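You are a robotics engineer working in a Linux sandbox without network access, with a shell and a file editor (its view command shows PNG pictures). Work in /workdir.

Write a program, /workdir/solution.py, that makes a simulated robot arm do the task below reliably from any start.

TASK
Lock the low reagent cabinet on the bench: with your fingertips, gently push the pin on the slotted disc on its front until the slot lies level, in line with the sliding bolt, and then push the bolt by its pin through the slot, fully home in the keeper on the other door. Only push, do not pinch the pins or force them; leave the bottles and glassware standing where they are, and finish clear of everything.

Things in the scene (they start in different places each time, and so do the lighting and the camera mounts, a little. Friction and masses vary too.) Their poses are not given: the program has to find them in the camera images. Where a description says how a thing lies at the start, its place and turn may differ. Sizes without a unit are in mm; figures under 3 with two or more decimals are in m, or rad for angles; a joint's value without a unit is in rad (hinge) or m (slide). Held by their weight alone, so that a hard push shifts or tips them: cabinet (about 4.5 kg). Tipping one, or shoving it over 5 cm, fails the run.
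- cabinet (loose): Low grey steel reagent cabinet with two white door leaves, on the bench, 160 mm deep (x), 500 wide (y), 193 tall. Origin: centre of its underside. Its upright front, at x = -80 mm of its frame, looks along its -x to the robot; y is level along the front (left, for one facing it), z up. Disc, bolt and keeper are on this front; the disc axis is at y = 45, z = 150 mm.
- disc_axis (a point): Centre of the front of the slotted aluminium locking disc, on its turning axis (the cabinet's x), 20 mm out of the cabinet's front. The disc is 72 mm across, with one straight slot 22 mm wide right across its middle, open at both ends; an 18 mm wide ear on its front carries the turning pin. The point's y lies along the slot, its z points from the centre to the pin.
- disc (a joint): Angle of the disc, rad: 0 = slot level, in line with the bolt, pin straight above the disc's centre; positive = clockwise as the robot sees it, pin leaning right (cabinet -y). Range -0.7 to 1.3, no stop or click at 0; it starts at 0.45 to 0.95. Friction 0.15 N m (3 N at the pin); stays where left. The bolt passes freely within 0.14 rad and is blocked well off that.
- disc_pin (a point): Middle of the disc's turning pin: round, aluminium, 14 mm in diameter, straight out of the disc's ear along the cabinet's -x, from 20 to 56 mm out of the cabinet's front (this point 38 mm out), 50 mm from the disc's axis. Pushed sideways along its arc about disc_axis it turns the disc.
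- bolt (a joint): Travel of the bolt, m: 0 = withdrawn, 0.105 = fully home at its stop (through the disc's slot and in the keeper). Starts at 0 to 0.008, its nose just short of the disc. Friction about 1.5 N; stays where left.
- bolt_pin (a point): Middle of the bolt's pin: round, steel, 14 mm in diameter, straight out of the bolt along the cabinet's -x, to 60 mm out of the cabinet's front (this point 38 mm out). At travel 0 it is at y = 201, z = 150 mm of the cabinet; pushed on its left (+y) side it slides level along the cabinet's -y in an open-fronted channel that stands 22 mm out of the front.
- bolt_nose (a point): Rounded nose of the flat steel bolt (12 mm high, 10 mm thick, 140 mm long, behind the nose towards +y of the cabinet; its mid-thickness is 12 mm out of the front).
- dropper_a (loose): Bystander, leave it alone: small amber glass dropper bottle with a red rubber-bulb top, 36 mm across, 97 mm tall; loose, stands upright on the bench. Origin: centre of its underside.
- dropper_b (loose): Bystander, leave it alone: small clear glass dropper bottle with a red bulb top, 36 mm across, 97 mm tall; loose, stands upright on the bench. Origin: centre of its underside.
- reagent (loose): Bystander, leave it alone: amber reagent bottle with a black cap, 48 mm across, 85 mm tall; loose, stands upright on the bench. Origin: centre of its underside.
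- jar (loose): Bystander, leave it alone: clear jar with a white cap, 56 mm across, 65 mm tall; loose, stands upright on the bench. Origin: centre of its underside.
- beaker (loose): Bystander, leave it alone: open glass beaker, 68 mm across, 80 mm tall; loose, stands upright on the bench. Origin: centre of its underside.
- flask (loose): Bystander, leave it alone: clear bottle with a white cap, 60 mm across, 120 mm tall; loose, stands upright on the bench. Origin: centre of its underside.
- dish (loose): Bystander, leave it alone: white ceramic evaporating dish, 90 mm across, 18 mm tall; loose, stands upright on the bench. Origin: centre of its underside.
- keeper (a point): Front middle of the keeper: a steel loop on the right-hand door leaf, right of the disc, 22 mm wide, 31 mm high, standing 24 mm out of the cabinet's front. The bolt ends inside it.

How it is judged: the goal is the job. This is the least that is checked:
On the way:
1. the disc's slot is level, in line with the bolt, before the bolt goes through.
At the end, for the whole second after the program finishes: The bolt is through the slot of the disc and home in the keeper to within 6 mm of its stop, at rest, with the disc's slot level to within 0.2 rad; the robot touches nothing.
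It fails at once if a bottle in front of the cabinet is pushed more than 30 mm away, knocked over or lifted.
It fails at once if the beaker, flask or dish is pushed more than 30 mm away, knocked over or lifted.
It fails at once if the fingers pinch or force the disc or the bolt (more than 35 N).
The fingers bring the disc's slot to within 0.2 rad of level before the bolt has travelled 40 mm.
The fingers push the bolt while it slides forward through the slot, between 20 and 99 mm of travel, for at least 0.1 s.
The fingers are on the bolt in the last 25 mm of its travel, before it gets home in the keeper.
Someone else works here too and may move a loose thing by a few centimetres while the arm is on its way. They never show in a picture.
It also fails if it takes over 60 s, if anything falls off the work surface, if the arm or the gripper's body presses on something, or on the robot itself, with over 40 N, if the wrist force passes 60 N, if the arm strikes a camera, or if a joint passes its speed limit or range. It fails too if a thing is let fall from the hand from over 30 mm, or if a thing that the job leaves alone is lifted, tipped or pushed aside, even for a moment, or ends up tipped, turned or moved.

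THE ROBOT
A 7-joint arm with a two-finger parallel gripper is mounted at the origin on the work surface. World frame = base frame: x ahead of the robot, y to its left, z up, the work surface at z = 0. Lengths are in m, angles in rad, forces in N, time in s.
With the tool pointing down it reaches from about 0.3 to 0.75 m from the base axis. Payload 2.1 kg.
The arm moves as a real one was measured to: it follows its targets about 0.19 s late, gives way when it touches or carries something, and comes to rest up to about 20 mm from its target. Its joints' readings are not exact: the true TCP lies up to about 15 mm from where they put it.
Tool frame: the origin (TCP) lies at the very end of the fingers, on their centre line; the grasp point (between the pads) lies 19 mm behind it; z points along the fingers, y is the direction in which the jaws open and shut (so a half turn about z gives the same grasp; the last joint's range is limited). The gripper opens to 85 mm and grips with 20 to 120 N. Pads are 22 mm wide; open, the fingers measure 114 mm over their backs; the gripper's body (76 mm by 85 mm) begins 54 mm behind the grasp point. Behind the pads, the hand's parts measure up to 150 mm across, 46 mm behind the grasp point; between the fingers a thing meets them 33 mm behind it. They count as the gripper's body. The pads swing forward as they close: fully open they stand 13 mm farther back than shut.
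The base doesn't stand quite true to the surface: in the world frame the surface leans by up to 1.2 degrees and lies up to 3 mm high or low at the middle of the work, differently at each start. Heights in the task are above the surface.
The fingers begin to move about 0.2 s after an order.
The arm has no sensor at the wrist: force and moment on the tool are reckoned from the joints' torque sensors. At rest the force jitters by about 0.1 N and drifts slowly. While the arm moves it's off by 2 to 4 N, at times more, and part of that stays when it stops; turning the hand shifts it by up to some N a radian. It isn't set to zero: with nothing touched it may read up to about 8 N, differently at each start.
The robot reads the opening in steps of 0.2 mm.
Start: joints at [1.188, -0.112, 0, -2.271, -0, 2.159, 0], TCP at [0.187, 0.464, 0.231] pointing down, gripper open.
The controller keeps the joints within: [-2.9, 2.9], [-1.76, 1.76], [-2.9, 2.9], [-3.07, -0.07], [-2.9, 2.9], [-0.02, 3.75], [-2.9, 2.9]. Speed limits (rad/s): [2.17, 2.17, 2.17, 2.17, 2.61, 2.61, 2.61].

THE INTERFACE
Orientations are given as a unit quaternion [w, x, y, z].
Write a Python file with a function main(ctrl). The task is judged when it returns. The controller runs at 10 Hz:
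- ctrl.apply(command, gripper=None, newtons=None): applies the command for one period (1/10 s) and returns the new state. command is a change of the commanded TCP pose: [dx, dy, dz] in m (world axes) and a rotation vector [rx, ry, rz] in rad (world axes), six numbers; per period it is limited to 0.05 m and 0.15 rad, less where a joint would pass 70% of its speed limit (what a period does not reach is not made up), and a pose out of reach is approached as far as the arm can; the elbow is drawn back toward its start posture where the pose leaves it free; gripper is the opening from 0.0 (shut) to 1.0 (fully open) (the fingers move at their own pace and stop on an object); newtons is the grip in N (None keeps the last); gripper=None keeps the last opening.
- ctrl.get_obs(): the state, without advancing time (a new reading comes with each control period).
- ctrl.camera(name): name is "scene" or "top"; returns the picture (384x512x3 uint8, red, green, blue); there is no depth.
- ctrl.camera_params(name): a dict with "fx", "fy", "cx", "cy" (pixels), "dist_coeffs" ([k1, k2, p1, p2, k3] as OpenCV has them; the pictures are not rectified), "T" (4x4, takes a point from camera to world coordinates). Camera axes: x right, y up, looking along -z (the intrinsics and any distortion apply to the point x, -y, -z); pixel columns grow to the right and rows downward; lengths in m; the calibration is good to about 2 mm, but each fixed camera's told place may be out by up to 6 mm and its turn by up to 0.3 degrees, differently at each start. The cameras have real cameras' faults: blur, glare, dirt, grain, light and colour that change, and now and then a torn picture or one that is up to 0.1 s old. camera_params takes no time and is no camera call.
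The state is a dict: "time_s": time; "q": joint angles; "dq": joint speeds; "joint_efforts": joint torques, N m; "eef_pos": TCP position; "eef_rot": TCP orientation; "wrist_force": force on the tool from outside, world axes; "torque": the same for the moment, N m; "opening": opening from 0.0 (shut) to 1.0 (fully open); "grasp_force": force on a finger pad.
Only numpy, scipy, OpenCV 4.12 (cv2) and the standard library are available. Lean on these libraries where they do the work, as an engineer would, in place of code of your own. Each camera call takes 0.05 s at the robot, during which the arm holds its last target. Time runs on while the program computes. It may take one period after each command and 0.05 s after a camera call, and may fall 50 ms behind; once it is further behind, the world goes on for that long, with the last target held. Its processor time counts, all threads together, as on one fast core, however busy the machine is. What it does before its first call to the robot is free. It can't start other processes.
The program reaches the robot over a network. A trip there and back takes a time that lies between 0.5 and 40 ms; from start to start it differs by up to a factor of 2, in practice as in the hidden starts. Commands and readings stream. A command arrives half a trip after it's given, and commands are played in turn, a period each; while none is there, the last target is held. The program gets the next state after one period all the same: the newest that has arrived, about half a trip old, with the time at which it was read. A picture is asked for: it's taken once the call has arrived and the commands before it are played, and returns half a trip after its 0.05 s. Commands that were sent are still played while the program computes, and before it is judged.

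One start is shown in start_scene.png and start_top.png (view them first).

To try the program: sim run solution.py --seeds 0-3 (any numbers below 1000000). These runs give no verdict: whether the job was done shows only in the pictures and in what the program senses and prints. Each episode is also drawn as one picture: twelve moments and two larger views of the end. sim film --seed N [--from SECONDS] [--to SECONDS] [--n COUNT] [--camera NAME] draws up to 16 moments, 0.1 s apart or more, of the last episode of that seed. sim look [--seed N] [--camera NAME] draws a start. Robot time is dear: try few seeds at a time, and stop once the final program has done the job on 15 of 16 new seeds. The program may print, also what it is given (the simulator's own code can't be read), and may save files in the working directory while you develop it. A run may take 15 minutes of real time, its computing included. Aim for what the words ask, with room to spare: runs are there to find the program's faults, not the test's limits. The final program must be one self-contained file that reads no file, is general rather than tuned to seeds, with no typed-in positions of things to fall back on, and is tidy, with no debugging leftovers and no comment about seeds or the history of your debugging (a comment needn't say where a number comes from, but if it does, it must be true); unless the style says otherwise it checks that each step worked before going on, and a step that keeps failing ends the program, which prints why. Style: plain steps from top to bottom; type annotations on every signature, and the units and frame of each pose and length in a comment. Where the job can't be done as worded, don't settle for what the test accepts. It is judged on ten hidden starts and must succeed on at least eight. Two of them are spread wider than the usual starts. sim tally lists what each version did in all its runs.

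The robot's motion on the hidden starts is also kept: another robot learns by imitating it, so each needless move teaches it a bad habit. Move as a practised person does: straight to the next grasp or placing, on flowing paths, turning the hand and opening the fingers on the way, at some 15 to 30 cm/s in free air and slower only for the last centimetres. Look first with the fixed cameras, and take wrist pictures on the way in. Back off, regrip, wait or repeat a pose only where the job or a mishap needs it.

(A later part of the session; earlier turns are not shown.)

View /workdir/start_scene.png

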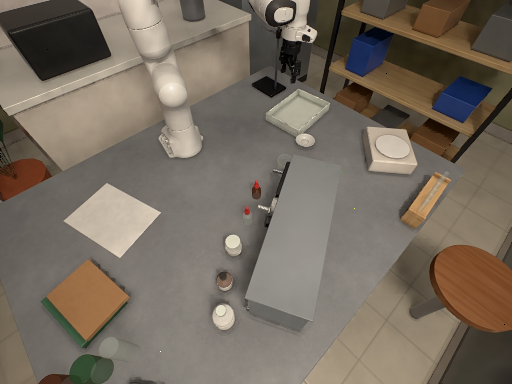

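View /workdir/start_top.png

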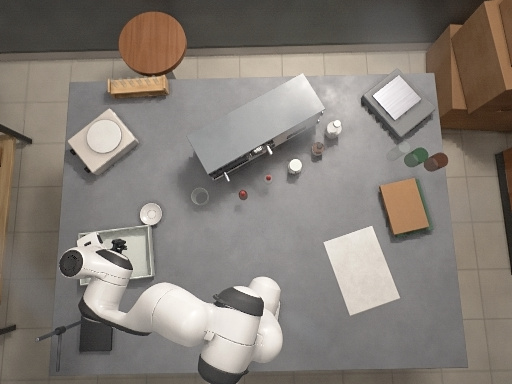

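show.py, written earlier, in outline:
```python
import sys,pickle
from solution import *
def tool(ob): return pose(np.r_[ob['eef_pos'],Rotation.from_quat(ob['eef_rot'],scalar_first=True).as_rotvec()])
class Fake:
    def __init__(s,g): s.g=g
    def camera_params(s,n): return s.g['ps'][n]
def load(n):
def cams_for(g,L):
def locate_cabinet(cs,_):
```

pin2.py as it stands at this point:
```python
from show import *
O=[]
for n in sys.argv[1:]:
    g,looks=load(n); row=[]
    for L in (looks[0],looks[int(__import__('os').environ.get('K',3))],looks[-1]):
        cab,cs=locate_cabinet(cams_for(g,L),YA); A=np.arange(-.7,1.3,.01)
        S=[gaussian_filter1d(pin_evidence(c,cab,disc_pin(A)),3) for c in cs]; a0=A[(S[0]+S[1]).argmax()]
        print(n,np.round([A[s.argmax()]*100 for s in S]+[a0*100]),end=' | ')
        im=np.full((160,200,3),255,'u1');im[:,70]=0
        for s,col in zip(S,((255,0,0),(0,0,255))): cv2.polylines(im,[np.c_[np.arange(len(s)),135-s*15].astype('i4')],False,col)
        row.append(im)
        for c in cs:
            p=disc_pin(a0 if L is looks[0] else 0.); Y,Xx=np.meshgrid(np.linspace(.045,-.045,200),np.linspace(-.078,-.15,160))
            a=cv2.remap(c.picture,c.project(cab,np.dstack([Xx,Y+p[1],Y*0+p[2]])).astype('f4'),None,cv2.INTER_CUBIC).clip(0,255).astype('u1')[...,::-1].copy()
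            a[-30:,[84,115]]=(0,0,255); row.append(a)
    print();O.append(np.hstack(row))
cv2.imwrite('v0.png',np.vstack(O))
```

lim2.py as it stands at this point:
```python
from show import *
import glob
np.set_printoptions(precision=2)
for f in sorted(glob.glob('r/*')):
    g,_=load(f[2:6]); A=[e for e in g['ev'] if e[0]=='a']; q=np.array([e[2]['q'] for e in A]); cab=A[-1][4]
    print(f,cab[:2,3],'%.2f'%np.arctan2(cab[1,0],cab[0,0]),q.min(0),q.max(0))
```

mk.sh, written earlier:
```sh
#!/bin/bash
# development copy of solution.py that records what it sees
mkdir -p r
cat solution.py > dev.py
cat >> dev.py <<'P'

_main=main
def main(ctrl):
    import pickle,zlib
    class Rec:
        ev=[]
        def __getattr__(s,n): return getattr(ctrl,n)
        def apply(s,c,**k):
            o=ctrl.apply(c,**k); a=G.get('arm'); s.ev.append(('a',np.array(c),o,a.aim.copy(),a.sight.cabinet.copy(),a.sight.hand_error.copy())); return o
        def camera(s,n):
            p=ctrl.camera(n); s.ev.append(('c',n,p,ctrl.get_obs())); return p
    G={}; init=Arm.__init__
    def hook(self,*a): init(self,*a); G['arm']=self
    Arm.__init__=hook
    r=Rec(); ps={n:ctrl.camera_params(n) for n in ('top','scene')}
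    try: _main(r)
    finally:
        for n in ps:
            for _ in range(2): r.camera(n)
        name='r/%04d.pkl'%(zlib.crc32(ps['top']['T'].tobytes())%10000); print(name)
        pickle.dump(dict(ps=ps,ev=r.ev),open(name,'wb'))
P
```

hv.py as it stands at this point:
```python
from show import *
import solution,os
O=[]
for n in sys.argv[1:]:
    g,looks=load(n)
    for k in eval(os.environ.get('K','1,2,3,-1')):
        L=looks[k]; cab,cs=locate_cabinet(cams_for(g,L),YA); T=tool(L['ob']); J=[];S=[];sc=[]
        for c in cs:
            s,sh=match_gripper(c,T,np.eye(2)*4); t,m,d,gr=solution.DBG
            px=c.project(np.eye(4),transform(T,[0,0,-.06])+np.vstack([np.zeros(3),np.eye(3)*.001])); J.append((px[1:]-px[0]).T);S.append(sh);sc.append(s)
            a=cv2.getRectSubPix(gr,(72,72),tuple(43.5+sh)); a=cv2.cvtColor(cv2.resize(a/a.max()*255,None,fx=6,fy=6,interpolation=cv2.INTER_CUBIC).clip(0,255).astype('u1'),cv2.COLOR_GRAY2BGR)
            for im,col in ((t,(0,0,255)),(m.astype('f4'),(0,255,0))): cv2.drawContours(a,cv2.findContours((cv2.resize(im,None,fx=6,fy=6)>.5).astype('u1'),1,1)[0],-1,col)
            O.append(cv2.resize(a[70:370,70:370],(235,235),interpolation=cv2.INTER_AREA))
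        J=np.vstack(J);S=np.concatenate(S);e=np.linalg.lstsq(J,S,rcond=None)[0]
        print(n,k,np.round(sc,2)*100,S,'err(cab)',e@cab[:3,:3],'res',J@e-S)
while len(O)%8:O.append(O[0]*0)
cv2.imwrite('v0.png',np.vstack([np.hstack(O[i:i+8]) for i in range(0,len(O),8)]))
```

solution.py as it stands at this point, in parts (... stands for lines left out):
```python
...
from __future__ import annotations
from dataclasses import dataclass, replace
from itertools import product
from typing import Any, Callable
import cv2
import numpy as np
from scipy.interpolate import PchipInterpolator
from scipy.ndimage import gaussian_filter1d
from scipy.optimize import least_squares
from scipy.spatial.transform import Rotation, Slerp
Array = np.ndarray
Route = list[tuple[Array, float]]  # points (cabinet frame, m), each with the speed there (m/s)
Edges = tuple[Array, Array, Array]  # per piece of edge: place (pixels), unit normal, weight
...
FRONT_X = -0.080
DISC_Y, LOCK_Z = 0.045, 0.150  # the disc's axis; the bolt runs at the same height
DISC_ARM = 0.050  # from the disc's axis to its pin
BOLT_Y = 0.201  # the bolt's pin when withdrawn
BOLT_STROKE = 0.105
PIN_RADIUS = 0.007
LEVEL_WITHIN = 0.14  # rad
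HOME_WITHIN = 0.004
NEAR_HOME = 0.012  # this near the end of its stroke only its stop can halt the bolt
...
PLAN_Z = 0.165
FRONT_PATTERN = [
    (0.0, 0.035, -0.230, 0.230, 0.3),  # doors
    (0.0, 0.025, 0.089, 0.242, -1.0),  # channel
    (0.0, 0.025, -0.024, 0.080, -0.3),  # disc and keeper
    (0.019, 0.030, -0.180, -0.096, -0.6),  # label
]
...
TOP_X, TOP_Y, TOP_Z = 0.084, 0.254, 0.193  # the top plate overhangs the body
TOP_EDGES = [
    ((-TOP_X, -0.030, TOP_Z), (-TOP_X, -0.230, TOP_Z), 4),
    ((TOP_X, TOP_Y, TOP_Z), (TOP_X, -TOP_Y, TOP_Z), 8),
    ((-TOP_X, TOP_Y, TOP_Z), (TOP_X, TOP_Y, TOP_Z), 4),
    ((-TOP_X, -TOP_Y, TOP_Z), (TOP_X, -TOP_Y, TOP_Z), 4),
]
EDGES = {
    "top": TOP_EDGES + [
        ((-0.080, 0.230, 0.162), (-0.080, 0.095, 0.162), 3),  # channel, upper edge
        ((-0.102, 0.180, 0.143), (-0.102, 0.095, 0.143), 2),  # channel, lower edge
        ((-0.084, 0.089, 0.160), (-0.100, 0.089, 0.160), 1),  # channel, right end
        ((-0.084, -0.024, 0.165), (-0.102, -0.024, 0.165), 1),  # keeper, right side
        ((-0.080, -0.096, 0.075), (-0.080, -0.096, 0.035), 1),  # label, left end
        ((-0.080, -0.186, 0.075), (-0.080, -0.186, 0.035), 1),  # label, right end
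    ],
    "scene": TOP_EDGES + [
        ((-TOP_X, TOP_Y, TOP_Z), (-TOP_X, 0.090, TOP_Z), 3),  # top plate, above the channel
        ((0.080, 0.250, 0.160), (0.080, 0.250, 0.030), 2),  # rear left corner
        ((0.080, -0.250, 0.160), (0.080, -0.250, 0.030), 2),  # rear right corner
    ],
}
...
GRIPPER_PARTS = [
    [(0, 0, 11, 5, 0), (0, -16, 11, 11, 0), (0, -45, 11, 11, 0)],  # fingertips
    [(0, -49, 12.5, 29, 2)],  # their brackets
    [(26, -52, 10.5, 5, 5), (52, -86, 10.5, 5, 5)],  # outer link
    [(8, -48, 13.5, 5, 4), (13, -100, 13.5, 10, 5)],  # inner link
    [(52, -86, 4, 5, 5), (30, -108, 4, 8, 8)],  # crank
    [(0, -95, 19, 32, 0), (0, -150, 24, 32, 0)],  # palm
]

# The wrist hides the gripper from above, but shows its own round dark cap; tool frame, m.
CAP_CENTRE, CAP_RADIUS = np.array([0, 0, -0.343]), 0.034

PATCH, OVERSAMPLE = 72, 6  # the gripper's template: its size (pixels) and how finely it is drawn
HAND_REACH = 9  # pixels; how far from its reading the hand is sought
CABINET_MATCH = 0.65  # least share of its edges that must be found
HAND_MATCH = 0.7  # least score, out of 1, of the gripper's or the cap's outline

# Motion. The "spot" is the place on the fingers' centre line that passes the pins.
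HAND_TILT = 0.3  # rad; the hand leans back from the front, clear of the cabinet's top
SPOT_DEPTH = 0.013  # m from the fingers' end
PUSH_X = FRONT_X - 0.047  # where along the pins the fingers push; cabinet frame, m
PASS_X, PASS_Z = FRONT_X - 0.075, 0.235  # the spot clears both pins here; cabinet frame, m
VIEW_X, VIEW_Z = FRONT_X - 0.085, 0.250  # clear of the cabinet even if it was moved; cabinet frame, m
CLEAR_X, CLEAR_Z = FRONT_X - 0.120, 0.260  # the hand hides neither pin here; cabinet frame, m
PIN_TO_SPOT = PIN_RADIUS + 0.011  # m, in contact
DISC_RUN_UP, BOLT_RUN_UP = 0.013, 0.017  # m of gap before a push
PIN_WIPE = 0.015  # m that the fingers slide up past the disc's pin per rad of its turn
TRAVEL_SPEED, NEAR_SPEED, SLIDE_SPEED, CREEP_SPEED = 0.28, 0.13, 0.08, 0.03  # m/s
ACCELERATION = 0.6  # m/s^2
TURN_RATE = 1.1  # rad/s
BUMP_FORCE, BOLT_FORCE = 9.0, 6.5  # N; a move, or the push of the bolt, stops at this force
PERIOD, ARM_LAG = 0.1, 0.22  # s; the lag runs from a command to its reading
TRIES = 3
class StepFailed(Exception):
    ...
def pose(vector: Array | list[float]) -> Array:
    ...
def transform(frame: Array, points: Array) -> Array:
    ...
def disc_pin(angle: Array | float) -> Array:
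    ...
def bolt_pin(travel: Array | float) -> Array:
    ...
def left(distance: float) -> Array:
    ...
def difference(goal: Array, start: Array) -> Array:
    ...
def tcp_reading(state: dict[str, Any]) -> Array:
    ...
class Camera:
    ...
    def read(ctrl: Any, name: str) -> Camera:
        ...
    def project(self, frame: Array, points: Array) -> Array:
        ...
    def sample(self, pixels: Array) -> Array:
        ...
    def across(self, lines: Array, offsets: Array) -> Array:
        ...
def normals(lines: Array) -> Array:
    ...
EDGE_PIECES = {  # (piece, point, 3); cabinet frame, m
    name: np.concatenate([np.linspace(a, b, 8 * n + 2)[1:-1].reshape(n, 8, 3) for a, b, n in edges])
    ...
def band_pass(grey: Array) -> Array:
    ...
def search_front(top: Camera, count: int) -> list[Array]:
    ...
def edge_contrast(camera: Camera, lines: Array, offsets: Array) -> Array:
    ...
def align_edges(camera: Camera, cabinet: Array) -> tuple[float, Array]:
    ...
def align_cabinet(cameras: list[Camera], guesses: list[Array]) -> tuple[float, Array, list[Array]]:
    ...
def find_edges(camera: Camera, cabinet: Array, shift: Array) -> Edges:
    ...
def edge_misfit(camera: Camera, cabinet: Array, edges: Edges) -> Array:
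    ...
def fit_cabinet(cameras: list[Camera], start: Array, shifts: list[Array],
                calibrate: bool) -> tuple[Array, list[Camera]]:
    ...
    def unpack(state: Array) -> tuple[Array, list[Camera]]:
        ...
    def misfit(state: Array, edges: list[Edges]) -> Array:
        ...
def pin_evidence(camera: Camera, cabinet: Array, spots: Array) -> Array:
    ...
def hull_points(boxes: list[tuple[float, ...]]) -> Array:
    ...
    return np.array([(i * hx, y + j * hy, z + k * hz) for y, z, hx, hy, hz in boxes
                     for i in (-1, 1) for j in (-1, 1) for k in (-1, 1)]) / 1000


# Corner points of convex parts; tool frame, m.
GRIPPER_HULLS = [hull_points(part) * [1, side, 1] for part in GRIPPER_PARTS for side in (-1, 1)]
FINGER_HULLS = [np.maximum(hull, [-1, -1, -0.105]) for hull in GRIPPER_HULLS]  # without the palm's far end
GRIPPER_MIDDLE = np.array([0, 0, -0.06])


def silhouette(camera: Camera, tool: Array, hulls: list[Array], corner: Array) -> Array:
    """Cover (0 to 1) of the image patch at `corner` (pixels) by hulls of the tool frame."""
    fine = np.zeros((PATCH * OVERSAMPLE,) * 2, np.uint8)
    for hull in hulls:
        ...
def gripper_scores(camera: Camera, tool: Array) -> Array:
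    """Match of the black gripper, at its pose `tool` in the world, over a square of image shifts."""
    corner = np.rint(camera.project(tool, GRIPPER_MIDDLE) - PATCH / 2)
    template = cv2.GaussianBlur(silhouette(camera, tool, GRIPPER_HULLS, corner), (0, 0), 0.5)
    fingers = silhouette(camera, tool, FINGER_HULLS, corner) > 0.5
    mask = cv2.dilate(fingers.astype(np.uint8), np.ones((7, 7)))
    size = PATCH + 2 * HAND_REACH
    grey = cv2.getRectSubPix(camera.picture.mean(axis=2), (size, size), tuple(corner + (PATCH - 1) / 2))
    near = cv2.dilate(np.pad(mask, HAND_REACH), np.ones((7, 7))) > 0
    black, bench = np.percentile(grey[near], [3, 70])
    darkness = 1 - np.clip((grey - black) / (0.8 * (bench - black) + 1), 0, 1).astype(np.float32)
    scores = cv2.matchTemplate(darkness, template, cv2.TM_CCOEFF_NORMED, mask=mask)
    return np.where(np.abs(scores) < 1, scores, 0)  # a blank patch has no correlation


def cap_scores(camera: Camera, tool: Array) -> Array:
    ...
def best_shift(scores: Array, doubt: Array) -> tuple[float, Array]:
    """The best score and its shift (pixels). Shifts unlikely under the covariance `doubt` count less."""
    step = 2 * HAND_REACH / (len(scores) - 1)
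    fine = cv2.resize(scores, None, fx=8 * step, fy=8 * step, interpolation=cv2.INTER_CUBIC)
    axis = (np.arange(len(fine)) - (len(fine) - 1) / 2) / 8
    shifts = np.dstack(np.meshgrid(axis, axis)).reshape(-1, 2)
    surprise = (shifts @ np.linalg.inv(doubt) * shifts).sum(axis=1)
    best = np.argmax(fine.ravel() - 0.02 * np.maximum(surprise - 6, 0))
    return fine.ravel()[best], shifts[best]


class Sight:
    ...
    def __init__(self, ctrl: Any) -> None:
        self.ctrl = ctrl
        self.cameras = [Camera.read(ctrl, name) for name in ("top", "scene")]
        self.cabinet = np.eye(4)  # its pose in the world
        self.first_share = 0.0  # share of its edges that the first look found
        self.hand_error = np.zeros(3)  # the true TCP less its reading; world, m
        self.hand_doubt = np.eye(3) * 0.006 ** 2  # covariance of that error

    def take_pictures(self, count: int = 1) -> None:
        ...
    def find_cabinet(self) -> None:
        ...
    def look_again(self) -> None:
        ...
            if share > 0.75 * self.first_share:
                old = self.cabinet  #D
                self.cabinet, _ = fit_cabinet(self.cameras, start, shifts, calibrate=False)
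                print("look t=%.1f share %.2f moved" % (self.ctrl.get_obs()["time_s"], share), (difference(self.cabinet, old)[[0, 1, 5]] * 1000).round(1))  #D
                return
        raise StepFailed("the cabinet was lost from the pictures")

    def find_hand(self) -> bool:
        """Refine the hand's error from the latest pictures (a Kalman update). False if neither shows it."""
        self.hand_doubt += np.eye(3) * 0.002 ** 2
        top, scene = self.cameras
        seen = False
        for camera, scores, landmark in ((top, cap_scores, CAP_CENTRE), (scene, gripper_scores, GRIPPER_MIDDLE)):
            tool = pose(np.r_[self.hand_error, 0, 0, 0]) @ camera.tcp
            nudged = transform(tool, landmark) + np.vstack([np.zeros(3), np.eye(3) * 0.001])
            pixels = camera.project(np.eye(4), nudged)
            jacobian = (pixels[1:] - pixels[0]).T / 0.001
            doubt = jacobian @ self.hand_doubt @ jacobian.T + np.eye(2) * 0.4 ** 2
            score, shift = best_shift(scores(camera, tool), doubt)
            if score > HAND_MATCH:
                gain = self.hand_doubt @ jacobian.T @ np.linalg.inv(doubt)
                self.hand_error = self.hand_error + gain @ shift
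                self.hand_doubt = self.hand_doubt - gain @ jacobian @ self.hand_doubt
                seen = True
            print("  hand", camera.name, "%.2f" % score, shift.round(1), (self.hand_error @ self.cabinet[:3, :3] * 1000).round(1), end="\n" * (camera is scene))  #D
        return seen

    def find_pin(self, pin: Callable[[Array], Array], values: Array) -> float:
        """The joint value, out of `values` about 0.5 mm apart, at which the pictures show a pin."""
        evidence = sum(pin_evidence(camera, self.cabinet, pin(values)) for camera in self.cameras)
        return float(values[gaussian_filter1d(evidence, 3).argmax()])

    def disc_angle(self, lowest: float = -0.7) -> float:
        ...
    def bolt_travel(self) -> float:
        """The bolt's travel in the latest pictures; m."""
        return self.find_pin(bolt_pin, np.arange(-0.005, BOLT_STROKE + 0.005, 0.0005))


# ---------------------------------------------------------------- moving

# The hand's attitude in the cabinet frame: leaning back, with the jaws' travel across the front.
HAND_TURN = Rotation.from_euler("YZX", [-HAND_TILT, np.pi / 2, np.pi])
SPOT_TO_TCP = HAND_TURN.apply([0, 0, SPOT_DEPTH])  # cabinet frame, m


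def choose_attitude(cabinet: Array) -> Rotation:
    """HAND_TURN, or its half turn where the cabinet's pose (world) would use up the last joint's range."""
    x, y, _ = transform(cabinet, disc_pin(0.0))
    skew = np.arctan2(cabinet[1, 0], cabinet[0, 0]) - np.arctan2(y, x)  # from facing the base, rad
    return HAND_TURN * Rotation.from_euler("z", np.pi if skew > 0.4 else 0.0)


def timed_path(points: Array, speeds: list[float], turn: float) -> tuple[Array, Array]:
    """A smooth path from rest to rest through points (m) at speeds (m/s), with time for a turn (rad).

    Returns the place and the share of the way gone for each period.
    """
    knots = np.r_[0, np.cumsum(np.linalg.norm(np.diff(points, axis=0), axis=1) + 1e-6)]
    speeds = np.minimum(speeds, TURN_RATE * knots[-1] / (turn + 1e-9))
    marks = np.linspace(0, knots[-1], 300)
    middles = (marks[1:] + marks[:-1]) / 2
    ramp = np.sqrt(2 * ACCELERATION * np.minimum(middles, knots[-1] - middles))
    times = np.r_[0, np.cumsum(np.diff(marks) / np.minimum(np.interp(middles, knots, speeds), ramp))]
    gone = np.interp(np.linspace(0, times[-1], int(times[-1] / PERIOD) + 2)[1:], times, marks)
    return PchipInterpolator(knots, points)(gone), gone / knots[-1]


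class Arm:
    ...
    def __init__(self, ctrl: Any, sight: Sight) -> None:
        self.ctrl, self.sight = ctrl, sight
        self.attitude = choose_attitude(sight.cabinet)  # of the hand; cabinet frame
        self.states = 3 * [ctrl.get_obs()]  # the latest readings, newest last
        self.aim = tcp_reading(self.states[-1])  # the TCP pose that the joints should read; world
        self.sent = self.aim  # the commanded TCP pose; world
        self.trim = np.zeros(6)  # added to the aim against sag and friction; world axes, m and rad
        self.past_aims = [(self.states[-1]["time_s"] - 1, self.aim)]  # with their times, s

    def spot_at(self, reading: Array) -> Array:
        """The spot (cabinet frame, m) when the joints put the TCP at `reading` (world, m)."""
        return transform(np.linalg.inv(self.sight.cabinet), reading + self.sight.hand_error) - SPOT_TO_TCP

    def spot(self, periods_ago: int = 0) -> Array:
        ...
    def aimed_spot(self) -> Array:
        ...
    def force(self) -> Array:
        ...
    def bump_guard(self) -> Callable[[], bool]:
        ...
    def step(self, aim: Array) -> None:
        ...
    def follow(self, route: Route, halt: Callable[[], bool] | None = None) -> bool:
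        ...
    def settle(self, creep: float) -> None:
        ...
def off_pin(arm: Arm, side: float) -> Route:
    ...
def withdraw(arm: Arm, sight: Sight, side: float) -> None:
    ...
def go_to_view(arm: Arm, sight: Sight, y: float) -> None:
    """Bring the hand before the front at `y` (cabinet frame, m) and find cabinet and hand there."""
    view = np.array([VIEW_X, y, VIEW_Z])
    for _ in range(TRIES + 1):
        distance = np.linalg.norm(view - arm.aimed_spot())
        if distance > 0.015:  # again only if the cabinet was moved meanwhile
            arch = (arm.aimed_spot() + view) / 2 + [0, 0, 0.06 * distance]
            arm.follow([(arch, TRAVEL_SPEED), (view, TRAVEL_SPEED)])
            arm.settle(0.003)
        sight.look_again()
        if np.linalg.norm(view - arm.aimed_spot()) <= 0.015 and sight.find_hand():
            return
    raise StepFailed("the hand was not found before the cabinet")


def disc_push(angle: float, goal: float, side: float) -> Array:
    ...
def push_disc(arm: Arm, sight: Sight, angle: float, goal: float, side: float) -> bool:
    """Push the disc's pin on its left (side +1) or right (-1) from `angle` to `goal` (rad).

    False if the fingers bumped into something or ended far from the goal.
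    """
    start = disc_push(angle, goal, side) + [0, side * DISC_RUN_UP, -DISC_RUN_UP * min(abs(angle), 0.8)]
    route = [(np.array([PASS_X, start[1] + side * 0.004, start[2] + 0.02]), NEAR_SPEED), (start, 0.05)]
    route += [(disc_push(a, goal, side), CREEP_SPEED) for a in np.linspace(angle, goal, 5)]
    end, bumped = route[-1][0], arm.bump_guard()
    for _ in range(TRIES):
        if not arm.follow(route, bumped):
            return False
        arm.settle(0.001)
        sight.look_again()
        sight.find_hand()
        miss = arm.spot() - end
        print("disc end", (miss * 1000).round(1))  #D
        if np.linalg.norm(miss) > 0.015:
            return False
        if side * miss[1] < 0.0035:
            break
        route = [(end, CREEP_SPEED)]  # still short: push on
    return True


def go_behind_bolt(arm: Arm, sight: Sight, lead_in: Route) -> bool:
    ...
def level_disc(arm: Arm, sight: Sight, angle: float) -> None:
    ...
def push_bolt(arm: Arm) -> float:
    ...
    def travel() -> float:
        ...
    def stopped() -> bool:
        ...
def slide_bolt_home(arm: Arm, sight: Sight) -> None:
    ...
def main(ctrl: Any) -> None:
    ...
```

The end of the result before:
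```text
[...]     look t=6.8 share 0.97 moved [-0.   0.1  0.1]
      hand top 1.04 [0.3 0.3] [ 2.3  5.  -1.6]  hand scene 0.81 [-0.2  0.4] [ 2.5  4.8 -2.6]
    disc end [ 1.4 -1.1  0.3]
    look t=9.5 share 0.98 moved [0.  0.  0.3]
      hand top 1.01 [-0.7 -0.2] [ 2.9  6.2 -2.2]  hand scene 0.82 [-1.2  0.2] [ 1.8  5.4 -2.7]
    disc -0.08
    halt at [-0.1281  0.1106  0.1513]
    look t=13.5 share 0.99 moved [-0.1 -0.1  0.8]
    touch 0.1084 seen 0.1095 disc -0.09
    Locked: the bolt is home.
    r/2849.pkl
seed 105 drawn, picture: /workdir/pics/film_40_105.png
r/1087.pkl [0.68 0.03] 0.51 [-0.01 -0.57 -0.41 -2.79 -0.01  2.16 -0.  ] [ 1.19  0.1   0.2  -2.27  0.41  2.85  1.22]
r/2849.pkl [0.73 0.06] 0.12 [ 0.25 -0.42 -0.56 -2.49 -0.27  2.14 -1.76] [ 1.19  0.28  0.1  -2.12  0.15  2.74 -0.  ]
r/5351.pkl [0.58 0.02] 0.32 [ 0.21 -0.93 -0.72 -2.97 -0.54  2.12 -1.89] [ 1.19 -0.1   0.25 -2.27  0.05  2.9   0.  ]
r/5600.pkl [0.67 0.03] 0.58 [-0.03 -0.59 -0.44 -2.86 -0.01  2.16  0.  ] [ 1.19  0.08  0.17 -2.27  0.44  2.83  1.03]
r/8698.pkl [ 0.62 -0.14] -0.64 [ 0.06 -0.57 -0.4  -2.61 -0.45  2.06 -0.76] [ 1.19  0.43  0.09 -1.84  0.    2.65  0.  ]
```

```bash
cd /workdir; cat > an.py <<'E'
from show import *
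import v2,glob
def jac(c,T,P):
    px=c.project(np.eye(4),transform(T,P)+np.vstack([np.zeros(3),np.eye(3)*.001])); return (px[1:]-px[0]).T
for f in sorted(glob.glob('r/*')):
    g,looks=load(f[2:6]); cab,cs=locate_cabinet(cams_for(g,looks[0]),YA); R=cab[:3,:3]; print(f,'%.2f'%np.arctan2(cab[1,0],cab[0,0]))
    for L in looks[1:6]:
        T=tool(L['ob']); cc=[replace(c,picture=L[c.name][0].astype('f4')) for c in cs]
        s1,a=best_shift(gripper_scores(cc[1],T),np.eye(2)*9); s2,c=best_shift(cap_scores(cc[0],T),np.eye(2)*9); s0,b=v2.match_gripper(cc[0],T,np.eye(2)*2)
        J1=jac(cc[1],T,[0,0,-.06])
        def sol(J,x):
            JJ=np.vstack([J1,J]);e=np.linalg.lstsq(JJ,np.r_[a,x],rcond=None)[0]; return e@R,np.r_[a,x]-JJ@e
        print('  cap',*sol(jac(cc[0],T,CAP_CENTRE),c),' wing %.2f'%s0,*sol(jac(cc[0],T,[0,0,-.06]),b))
E
python3 an.py; python3 pin2.py 1087 2849 5351 5600 8698; cp v0.png v1.png; sed -i 's/s,sh=match_gripper(c,T,np.eye(2)\*4); t,m,d,gr=solution.DBG/s,sh=v2.match_gripper(c,T,np.eye(2)*2); t,m,d,gr=v2.DBG/; s/import solution,os/import v2,os/' hv.py; K=1,2,3,4 python3 hv.py 1087 2849 5351 5600 >/dev/null
```

View /workdir/v1.png

View /workdir/v0.png

```text
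r/1087.pkl 0.51
  cap [3.  3.3 1.6] [ 0.3 -0.   0.2  0.2]  wing 0.76 [ 1.8  9.4 -6.1] [-0.1  0.  -0.1 -0.1]
  cap [0.7 2.4 0.5] [ 0.1 -0.   0.1  0. ]  wing 0.92 [ 0.9  7.6 -5.5] [-0.4  0.1 -0.4 -0.3]
  cap [-3.8  1.9 -1. ] [ 0.4 -0.   0.2  0.2]  wing 0.73 [-3.   6.4 -4.8] [-0.1  0.  -0.1 -0.1]
  cap [-0.5  0.7 -0.3] [ 0.7 -0.1  0.5  0.4]  wing 0.94 [ 1.   6.5 -4.3] [-0.4  0.1 -0.4 -0.3]
  cap [-0.4  3.4 -2.9] [ 0.3 -0.   0.2  0.2]  wing 0.96 [ 0.6  7.2 -5.5] [-0.4  0.1 -0.4 -0.3]
r/2849.pkl 0.12
  cap [ 3.8  6.1 -1. ] [-0.4  0.1 -0.3 -0.3]  wing 0.00 [2.3 2.2 0.5] [ 0.8 -0.1  0.7  0.6]
  cap [ 3.   4.4 -2.7] [-0.1  0.  -0.1 -0.1]  wing 0.00 [ 2.2  1.6 -1.1] [ 0.6 -0.1  0.5  0.5]
  cap [ 2.1  4.2 -1.7] [-0.6  0.1 -0.3 -0.4]  wing 0.00 [ 0.8  0.5 -0.4] [ 0.2 -0.   0.1  0.2]
  cap [ 2.9  6.6 -3.3] [-0.4  0.1 -0.3 -0.3]  wing 0.00 [ 2.1  1.6 -1. ] [ 0.6 -0.1  0.5  0.5]
  cap [ 2.8  8.  -4.6] [-0.7  0.1 -0.4 -0.4]  wing 0.75 [ 1.9 -2.9  1. ] [ 1.3 -0.2  1.   1. ]
r/5351.pkl 0.32
  cap [-1.4  3.6  1.6] [ 0.5 -0.1  0.4  0.3]  wing 0.82 [-0.7  7.  -0.5] [-0.4  0.1 -0.4 -0.2]
  cap [0.2 2.3 0.4] [ 0. -0.  0.  0.]  wing 0.93 [1.2 3.3 0.4] [-0.4  0.1 -0.4 -0.3]
  cap [-3.7  0.4 -0.8] [-0.2  0.  -0.1 -0.1]  wing 0.79 [-3.5 -0.4 -0.1] [-0.1  0.  -0.1 -0.1]
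  cap [-0.1  0.9  0.5] [ 0.1 -0.   0.   0. ]  wing 0.96 [1.8 2.3 0.7] [-0.7  0.1 -0.6 -0.4]
  cap [-1.1  1.  -1.4] [ 0. -0.  0.  0.]  wing 0.95 [ 0.4  2.6 -1.4] [-0.6  0.1 -0.5 -0.4]
r/5600.pkl 0.58
  cap [3.5 4.9 1.6] [-0.2  0.  -0.1 -0.1]  wing 0.88 [ 3.6  7.8 -1.9] [-0.5  0.1 -0.6 -0.3]
  cap [ 1.8  4.5 -0.6] [-0.1  0.  -0.1 -0.1]  wing 0.94 [ 2.7  7.3 -3.5] [-0.6  0.1 -0.6 -0.4]
  cap [-3.1  5.5  0.1] [-0.4  0.  -0.3 -0.2]  wing 0.68 [-3.1  5.9 -0.2] [-0.5  0.1 -0.4 -0.3]
  cap [1.1 2.  2.2] [ 0.2 -0.   0.2  0.1]  wing 0.96 [3.1 4.1 1.3] [-0.6  0.1 -0.6 -0.4]
  cap [1.2 2.9 0.9] [-0.  0. -0. -0.]  wing 0.97 [ 2.1  6.1 -1.3] [-0.6  0.1 -0.6 -0.4]
r/8698.pkl -0.64
  cap [-5.9 -0.8 -7.1] [-0.3  0.1 -0.3 -0.2]  wing 0.70 [ 4.3 -7.5  4. ] [ 1.7 -0.4  1.8  1.2]
  cap [-5.8 -1.8 -5.1] [-0.2  0.  -0.2 -0.1]  wing 0.00 [-0.6 -2.2  2.1] [-0.4  0.1 -0.4 -0.3]
  cap [-4.3 -5.4 -1.2] [-1.1  0.3 -0.8 -0.8]  wing 0.56 [-9.4 -4.6 -9.5] [-0.2  0.  -0.1 -0.2]
  cap [-6.3 -1.6 -5.5] [-0.8  0.2 -0.6 -0.6]  wing 0.30 [-8.6 -1.8 -8.3] [-0.4  0.1 -0.4 -0.4]
  cap [-6.  -1.6 -5.6] [-1.   0.2 -0.7 -0.6]  wing 0.37 [-10.1  -1.5 -10.3] [-0.4  0.1 -0.4 -0.4]
1087 [67. 60. 66.] | 1087 [-11. -12. -11.] | 1087 [-9. -5. -9.] | 
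2849 [59. 63. 62.] | 2849 [-9. -8. -8.] | 2849 [ -8. -13.  -9.] | 
5351 [58. 47. 47.] | 5351 [ -8. -18. -15.] | 5351 [ -9. -25. -27.] | 
5600 [64. 62. 62.] | 5600 [-11.  -9. -10.] | 5600 [ 64. -12. -11.] | 
8698 [61. 60. 61.] | 8698 [ 1. 78.  2.] | 8698 [2. 3. 3.] |
```

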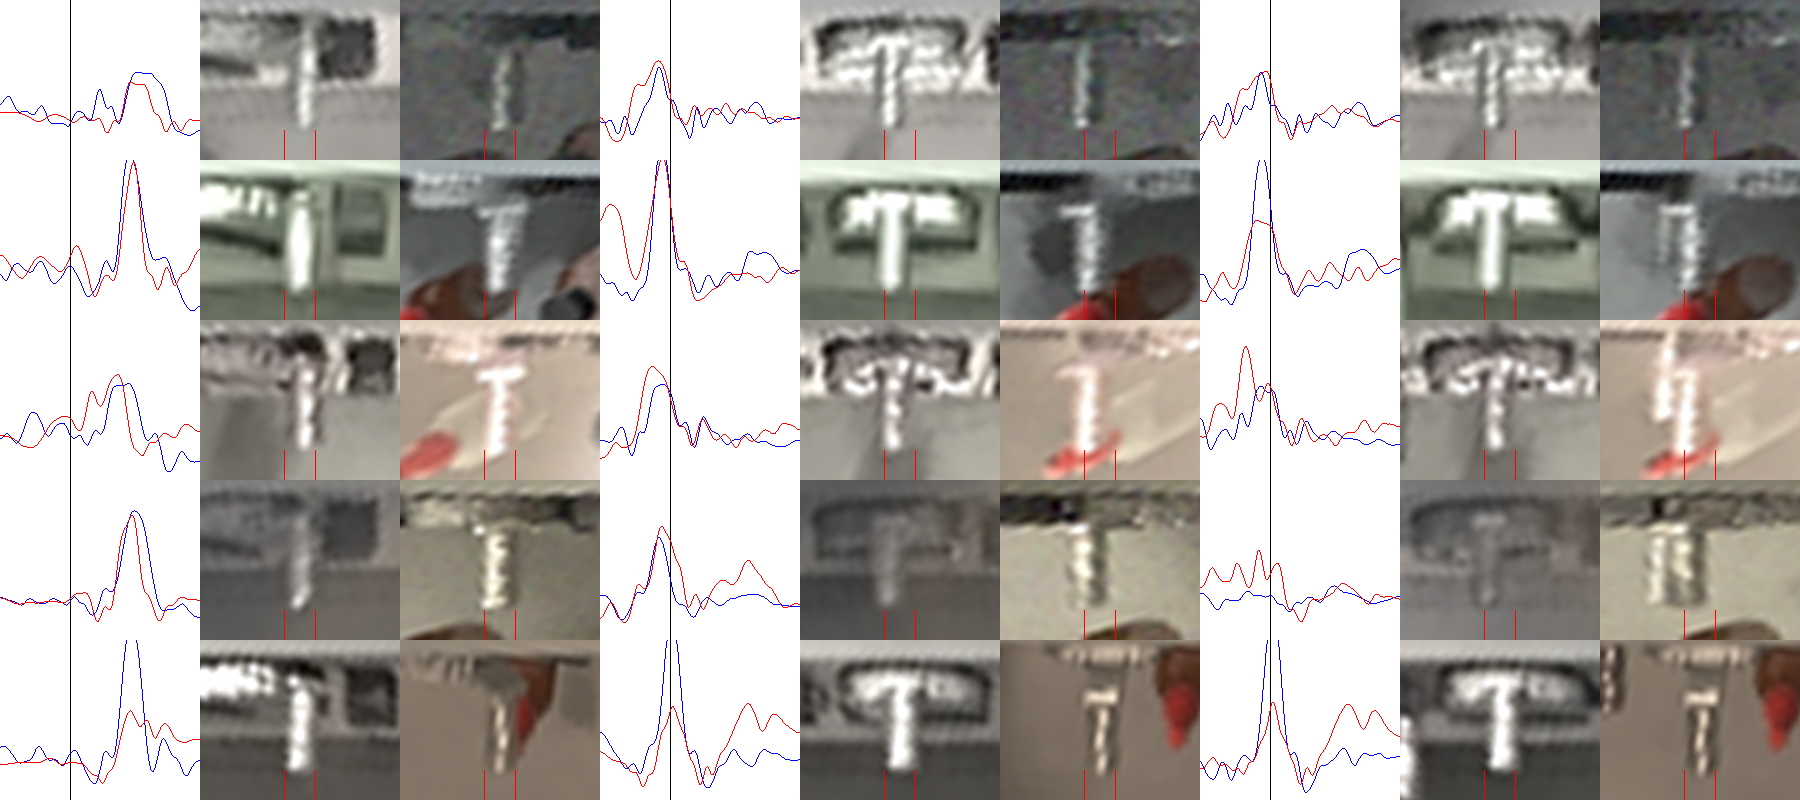

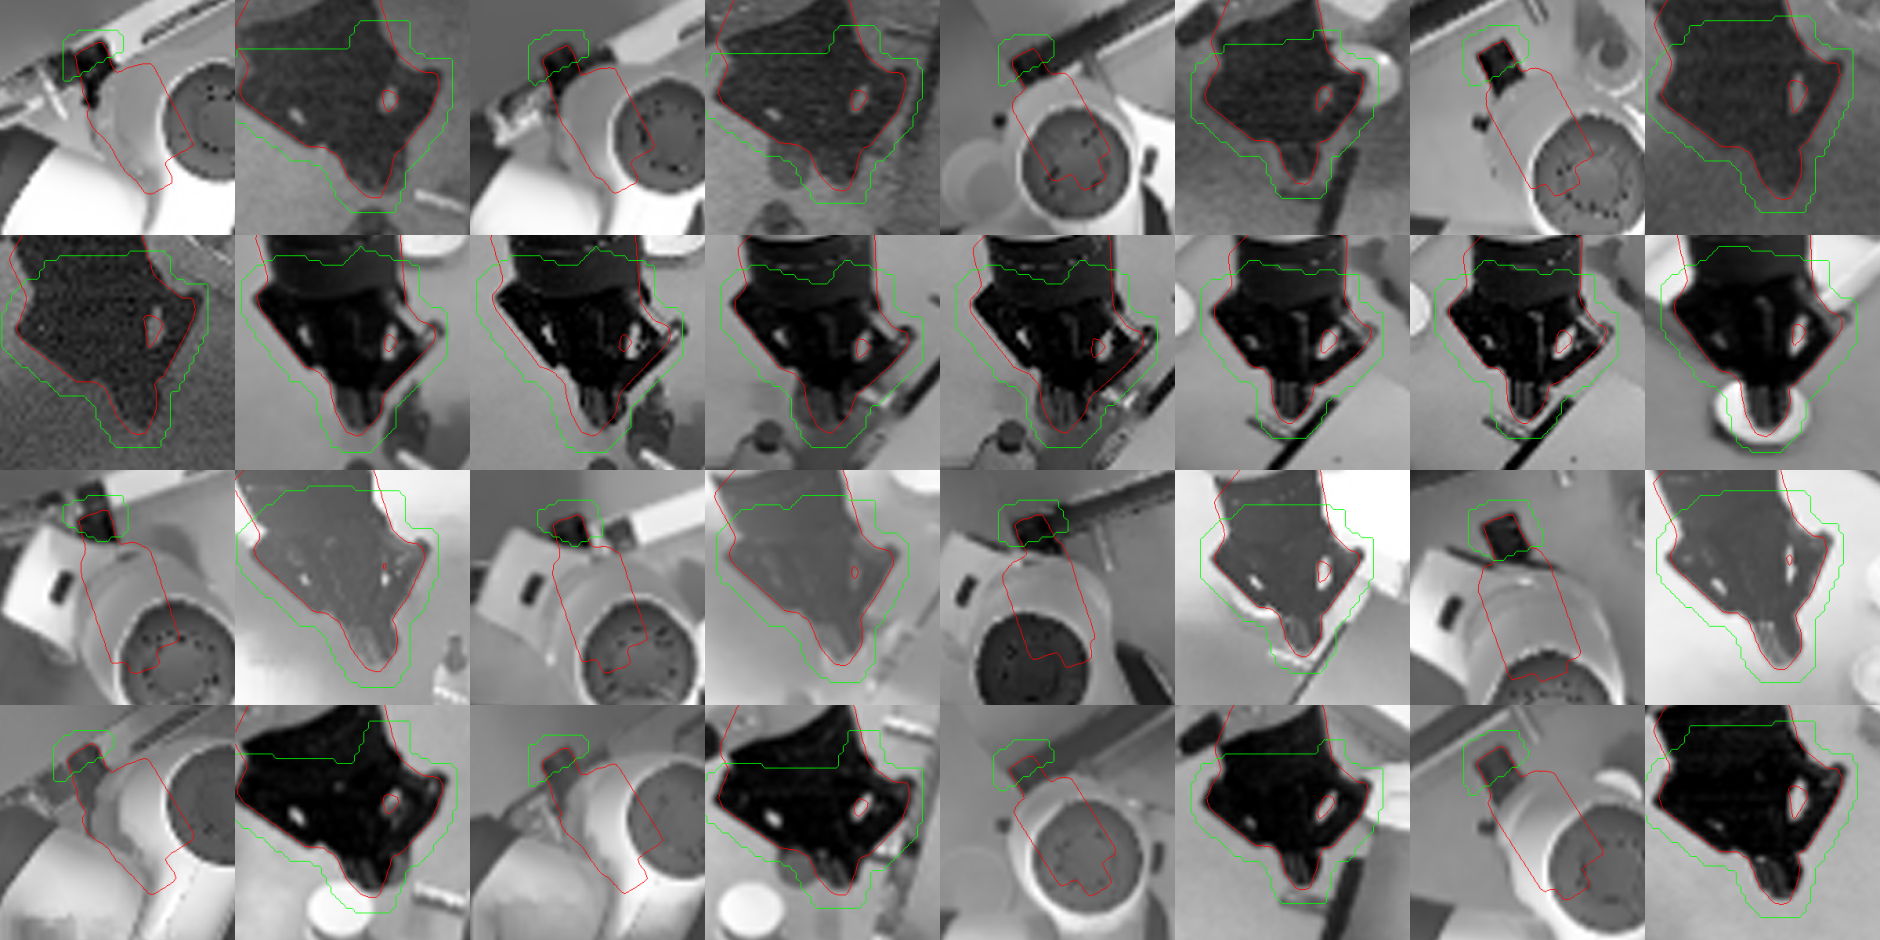

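```bash
cd /workdir; python3 - <<'E'
s=open('solution.py').read()
def rep(a,b):
    global s
    assert a in s,a
    s=s.replace(a,b)
rep('''# The wrist hides the gripper from above, but shows its own round dark cap; tool frame, m.
CAP_CENTRE, CAP_RADIUS = np.array([0, 0, -0.343]), 0.034
''','''# The wrist, which hides most of the gripper from above: (box, its turn about the tool's z in rad).
WRIST_PARTS = [
    ((0, -260, 48, 48, 90), 0.0),
    ((60, -205, 30, 32, 30), -np.pi / 4),  # the grip on the last link
]
CAP_CENTRE, CAP_RADIUS = np.array([0, 0, -0.340]), 0.034  # the wrist's round dark cap; tool frame, m
''')
rep("GRIPPER_MIDDLE = ","WRIST_HULLS = [transform(pose([0, 0, 0, 0, 0, turn]), hull_points([box])) for box, turn in WRIST_PARTS]\nGRIPPER_MIDDLE = ")
rep('''    fingers = silhouette(camera, tool, FINGER_HULLS, corner) > 0.5
    mask = cv2.dilate(fingers.astype(np.uint8), np.ones((7, 7)))
''','''    hidden = silhouette(camera, tool, WRIST_HULLS, corner) > 0
    shown = (silhouette(camera, tool, FINGER_HULLS, corner) > 0.5) & ~hidden
    if shown.sum() < 20:
        return np.zeros((2 * HAND_REACH + 1,) * 2)
    mask = cv2.dilate(shown.astype(np.uint8), np.ones((7, 7))) * ~hidden
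''')
rep("0.02 * np.maximum","0.03 * np.maximum")
a=s.index("    def find_hand(");b=s.index("    def find_pin(")
s=s[:a]+'''    def correct_hand(self, camera: Camera, scores: Callable[[Camera, Array], Array],
                     landmark: Array, scatter: float) -> bool:
        """A Kalman update of the hand's error, from the match of a landmark (tool frame, m).

        `scatter` is the error to expect of that match (pixels). False if the landmark isn't seen.
        """
        tool = pose(np.r_[self.hand_error, 0, 0, 0]) @ camera.tcp
        nudged = transform(tool, landmark) + np.vstack([np.zeros(3), np.eye(3) * 0.001])
        pixels = camera.project(np.eye(4), nudged)
        jacobian = (pixels[1:] - pixels[0]).T / 0.001
        doubt = jacobian @ self.hand_doubt @ jacobian.T + np.eye(2) * scatter ** 2
        score, shift = best_shift(scores(camera, tool), doubt + np.eye(2) * 0.5 ** 2)
        print("  hand", camera.name, "%.2f" % score, shift.round(1), end="")  #D
        if score < HAND_MATCH:
            print()  #D
            return False
        gain = self.hand_doubt @ jacobian.T @ np.linalg.inv(doubt)
        self.hand_error = self.hand_error + gain @ shift
        self.hand_doubt = self.hand_doubt - gain @ jacobian @ self.hand_doubt
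        print((self.hand_error @ self.cabinet[:3, :3] * 1000).round(1))  #D
        return True

    def find_hand(self) -> bool:
        """Measure the hand's error while it is well before the front. False if no picture shows it.

        From above the wrist's cap is easily seen, but far from the fingers; the gripper tells
        more, but the wrist, gloss or shadow may hide it.
        """
        top, scene = self.cameras
        self.hand_doubt = np.eye(3) * 0.007 ** 2
        return any([self.correct_hand(top, cap_scores, CAP_CENTRE, 1.0),
                    self.correct_hand(scene, gripper_scores, GRIPPER_MIDDLE, 0.4),
                    self.correct_hand(top, gripper_scores, GRIPPER_MIDDLE, 0.4)])

    def track_hand(self) -> None:
        """Follow a small change of the hand's error close to the lock, where only the scene camera can."""
        self.hand_doubt = np.eye(3) * 0.0012 ** 2
        self.correct_hand(self.cameras[1], gripper_scores, GRIPPER_MIDDLE, 0.4)

'''+s[b:]
rep("self.hand_doubt = np.eye(3) * 0.006 ** 2  # covariance of that error","self.hand_doubt = np.zeros((3, 3))  # covariance of that error, set before each measurement")
rep("        sight.find_hand()\n","        sight.track_hand()\n");rep("    sight.find_hand()\n","    sight.track_hand()\n")
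rep("FRONT_X - 0.085, 0.250  # clear of the cabinet even if it was moved;","FRONT_X - 0.105, 0.245  # both cameras see the gripper well here;")
rep("HAND_TILT = 0.3  # rad; the hand leans back from the front, clear of the cabinet's top\n","HAND_TILTS, AT_REACHES = (0.30, 0.43), (0.45, 0.55)  # rad of backward lean, by the disc's distance (m)\n")
a=s.index("# The hand's attitude in the cabinet");b=s.index("def timed_path")
s=s[:a]+'''def choose_attitude(cabinet: Array) -> Rotation:
    """The hand's attitude in the cabinet frame for the whole job, given the cabinet's pose (world).

    The jaws' travel lies across the front. The hand leans back, clear of the cabinet's top and in
    view from above, but less near the base, where the elbow would fold up. It is given a half turn
    where the last joint would otherwise run out of range.
    """
    x, y, _ = transform(cabinet, disc_pin(0.0))
    tilt = np.interp(np.hypot(x, y), AT_REACHES, HAND_TILTS)
    skew = np.arctan2(cabinet[1, 0], cabinet[0, 0]) - np.arctan2(y, x)  # from facing the base, rad
    return Rotation.from_euler("YZX", [-tilt, -np.pi / 2 if skew > 0.35 else np.pi / 2, np.pi])


'''+s[b:]
rep("        self.states = 3 *","        self.spot_to_tcp = self.attitude.apply([0, 0, SPOT_DEPTH])  # cabinet frame, m\n        self.states = 3 *")
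s=s.replace("SPOT_TO_TCP","self.spot_to_tcp")
open('solution.py','w').write(s)
E
sed -i 's/^def tool/SPOT_TO_TCP=np.array([.005,0,-.012])\ndef tool/' show.py
./mk.sh; mkdir -p old; mv r/* old/; for s in 128 203 105 198 ; do sim run dev.py --seeds $s | grep -v "^1 run"; done; python3 lim2.py
```

```text
seed 128: ran (15.89 s, 0.31 s of it while the program computed)
  peaks (forces smoothed over 0.04 s; joint_speed as a share of its limit): {'wrist_N': 7.27, 'joint_speed': 0.44}
  printed:
    first 0.9116625951257984
      cab [ 0.6764  0.0287 -0.0023] [0.008 0.003 0.507]
    disc 0.67
    look t=3.9 share 0.82 moved [ 0.2  0.1 -0.6]
      hand top 1.01 [-0.3  0.8][-1.3  1.6 -0.4]
      hand scene 0.82 [ 1.7 -0.8][2.1 3.8 1.6]
      hand top 0.97 [-1.3  0.6][ 2.   6.5 -1.4]
    look t=7.2 share 0.86 moved [ 0.  -0.2  0.8]
      hand scene 0.83 [-0.4  0.6][ 1.5  5.7 -1.9]
    disc end [-1.2  0.9  2. ]
    look t=10.0 share 0.86 moved [-0.2  0.2 -0.2]
      hand scene 0.84 [-1.4  0.4][-0.4  4.7 -2.5]
    disc -0.08
    halt at [-0.1273  0.1101  0.1506]
    look t=14.3 share 0.84 moved [-0.   0.1 -1.5]
    touch 0.1089 seen 0.1070 disc -0.08
    Locked: the bolt is home.
    r/1087.pkl
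seed 128 drawn, picture: /workdir/pics/film_41_128.png
seed 203: ran (15.2 s, 0.28 s of it while the program computed)
  peaks (forces smoothed over 0.04 s; joint_speed as a share of its limit): {'wrist_N': 7.72, 'joint_speed': 0.47}
  printed:
    first 0.9002750193770792
      cab [0.5775 0.0217 0.0026] [-0.005 -0.018  0.318]
    disc 0.48
    look t=3.6 share 0.91 moved [ 0.3 -0.4 -0.7]
      hand top 0.94 [-0.7  0.8][-1.2  2.1 -0.2]
      hand scene 0.87 [ 0.8 -0.8][0.2 3.8 2.1]
      hand top 0.94 [-1.2 -0.3][0.9 5.4 1.5]
    look t=6.7 share 0.91 moved [ 0.3  0.5 -1.9]
      hand scene 0.87 [-0.7  0.7][0.4 4.2 0.8]
    disc end [ 0.4 -1.7  2.5]
    look t=9.5 share 0.91 moved [-0.6 -0.5  5. ]
      hand scene 0.89 [-1.6  0.6][-1.4  2.7  0.1]
    disc -0.05
    halt at [-0.1296  0.1127  0.1513]
    look t=13.6 share 0.92 moved [ 0.2  0.5 -3.1]
    touch 0.1063 seen 0.1055 disc -0.01
    Locked: the bolt is home.
    r/5351.pkl
seed 203 drawn, picture: /workdir/pics/film_42_203.png
seed 105: ran (15.32 s, 0.44 s of it while the program computed)
  peaks (forces smoothed over 0.04 s; joint_speed as a share of its limit): {'wrist_N': 6.82, 'joint_speed': 0.34}
  printed:
    first 0.9885085238411601
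      cab [0.7277 0.065  0.0009] [0.002 0.009 0.122]
    disc 0.62
    look t=3.6 share 0.98 moved [-0.   0.  -0.2]
      hand top 1.01 [-2.8  0.2][ 0.2  6.6 -0. ]
      hand scene 0.86 [0.3 0.8][ 1.3  6.7 -2.6]
      hand top 0.42 [ 1.2 -2.1]
    look t=6.8 share 0.98 moved [-0.2 -0.1  1.1]
      hand scene 0.80 [-0.3  0.6][ 1.4  5.9 -3.2]
    disc end [ 1.5 -0.   2.6]
    look t=9.5 share 0.98 moved [ 0.1  0.  -0.4]
      hand scene 0.83 [-0.7  0.2][ 0.6  5.3 -3.6]
    disc -0.06
    halt at [-0.1281  0.1111  0.1513]
    look t=13.7 share 0.98 moved [ 0.  -0.1  0.4]
    touch 0.1079 seen 0.1030 disc -0.06
    Locked: the bolt is home.
    r/2849.pkl
seed 105 drawn, picture: /workdir/pics/film_43_105.png
seed 198: ran (15.75 s, 0.29 s of it while the program computed)
  peaks (forces smoothed over 0.04 s; joint_speed as a share of its limit): {'wrist_N': 6.8, 'joint_speed': 0.43}
  printed:
    first 0.9485044173129937
      cab [0.6673 0.0282 0.0064] [ 0.016 -0.01   0.579]
    disc 0.63
    look t=3.9 share 0.90 moved [-0.  -0.1 -0.3]
      hand top 1.00 [-1.4  0.2][ 1.6  3.  -0.5]
      hand scene 0.86 [ 0.6 -1.1][2.4 4.5 2.5]
      hand top 0.95 [-1.4 -0.1][3.3 6.4 0.9]
    look t=7.1 share 0.86 moved [-0.1  0.1  0.7]
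      hand scene 0.88 [-0.8  0.3][2.2 5.7 0.5]
    disc end [-1.5  0.7  2.1]
    look t=9.9 share 0.88 moved [ 0.1  0.2 -1.9]
      hand scene 0.92 [-1.7  0.2][-0.1  4.9  0.1]
    disc -0.05
    halt at [-0.1272  0.1095  0.1507]
    look t=14.2 share 0.88 moved [ 0.2 -0.   2.3]
    touch 0.1095 seen 0.1075 disc -0.10
    Locked: the bolt is home.
    r/5600.pkl
seed 198 drawn, picture: /workdir/pics/film_44_198.png
r/1087.pkl [0.68 0.03] 0.51 [ 0.03 -0.65 -0.48 -2.87 -0.    2.16 -0.  ] [ 1.19  0.1   0.2  -2.27  0.68  3.03  1.05]
r/2849.pkl [0.73 0.06] 0.12 [ 0.26 -0.49 -0.61 -2.61 -0.47  2.16 -1.85] [ 1.19  0.25  0.13 -2.21  0.25  2.95 -0.  ]
r/5351.pkl [0.58 0.02] 0.32 [ 0.23 -0.94 -0.77 -2.98 -0.62  2.12 -1.9 ] [ 1.19 -0.1   0.22 -2.27  0.03  2.91  0.  ]
r/5600.pkl [0.67 0.03] 0.58 [ 0.   -0.67 -0.53 -2.93 -0.    2.16  0.  ] [ 1.19  0.08  0.16 -2.27  0.7   2.97  0.87]
```

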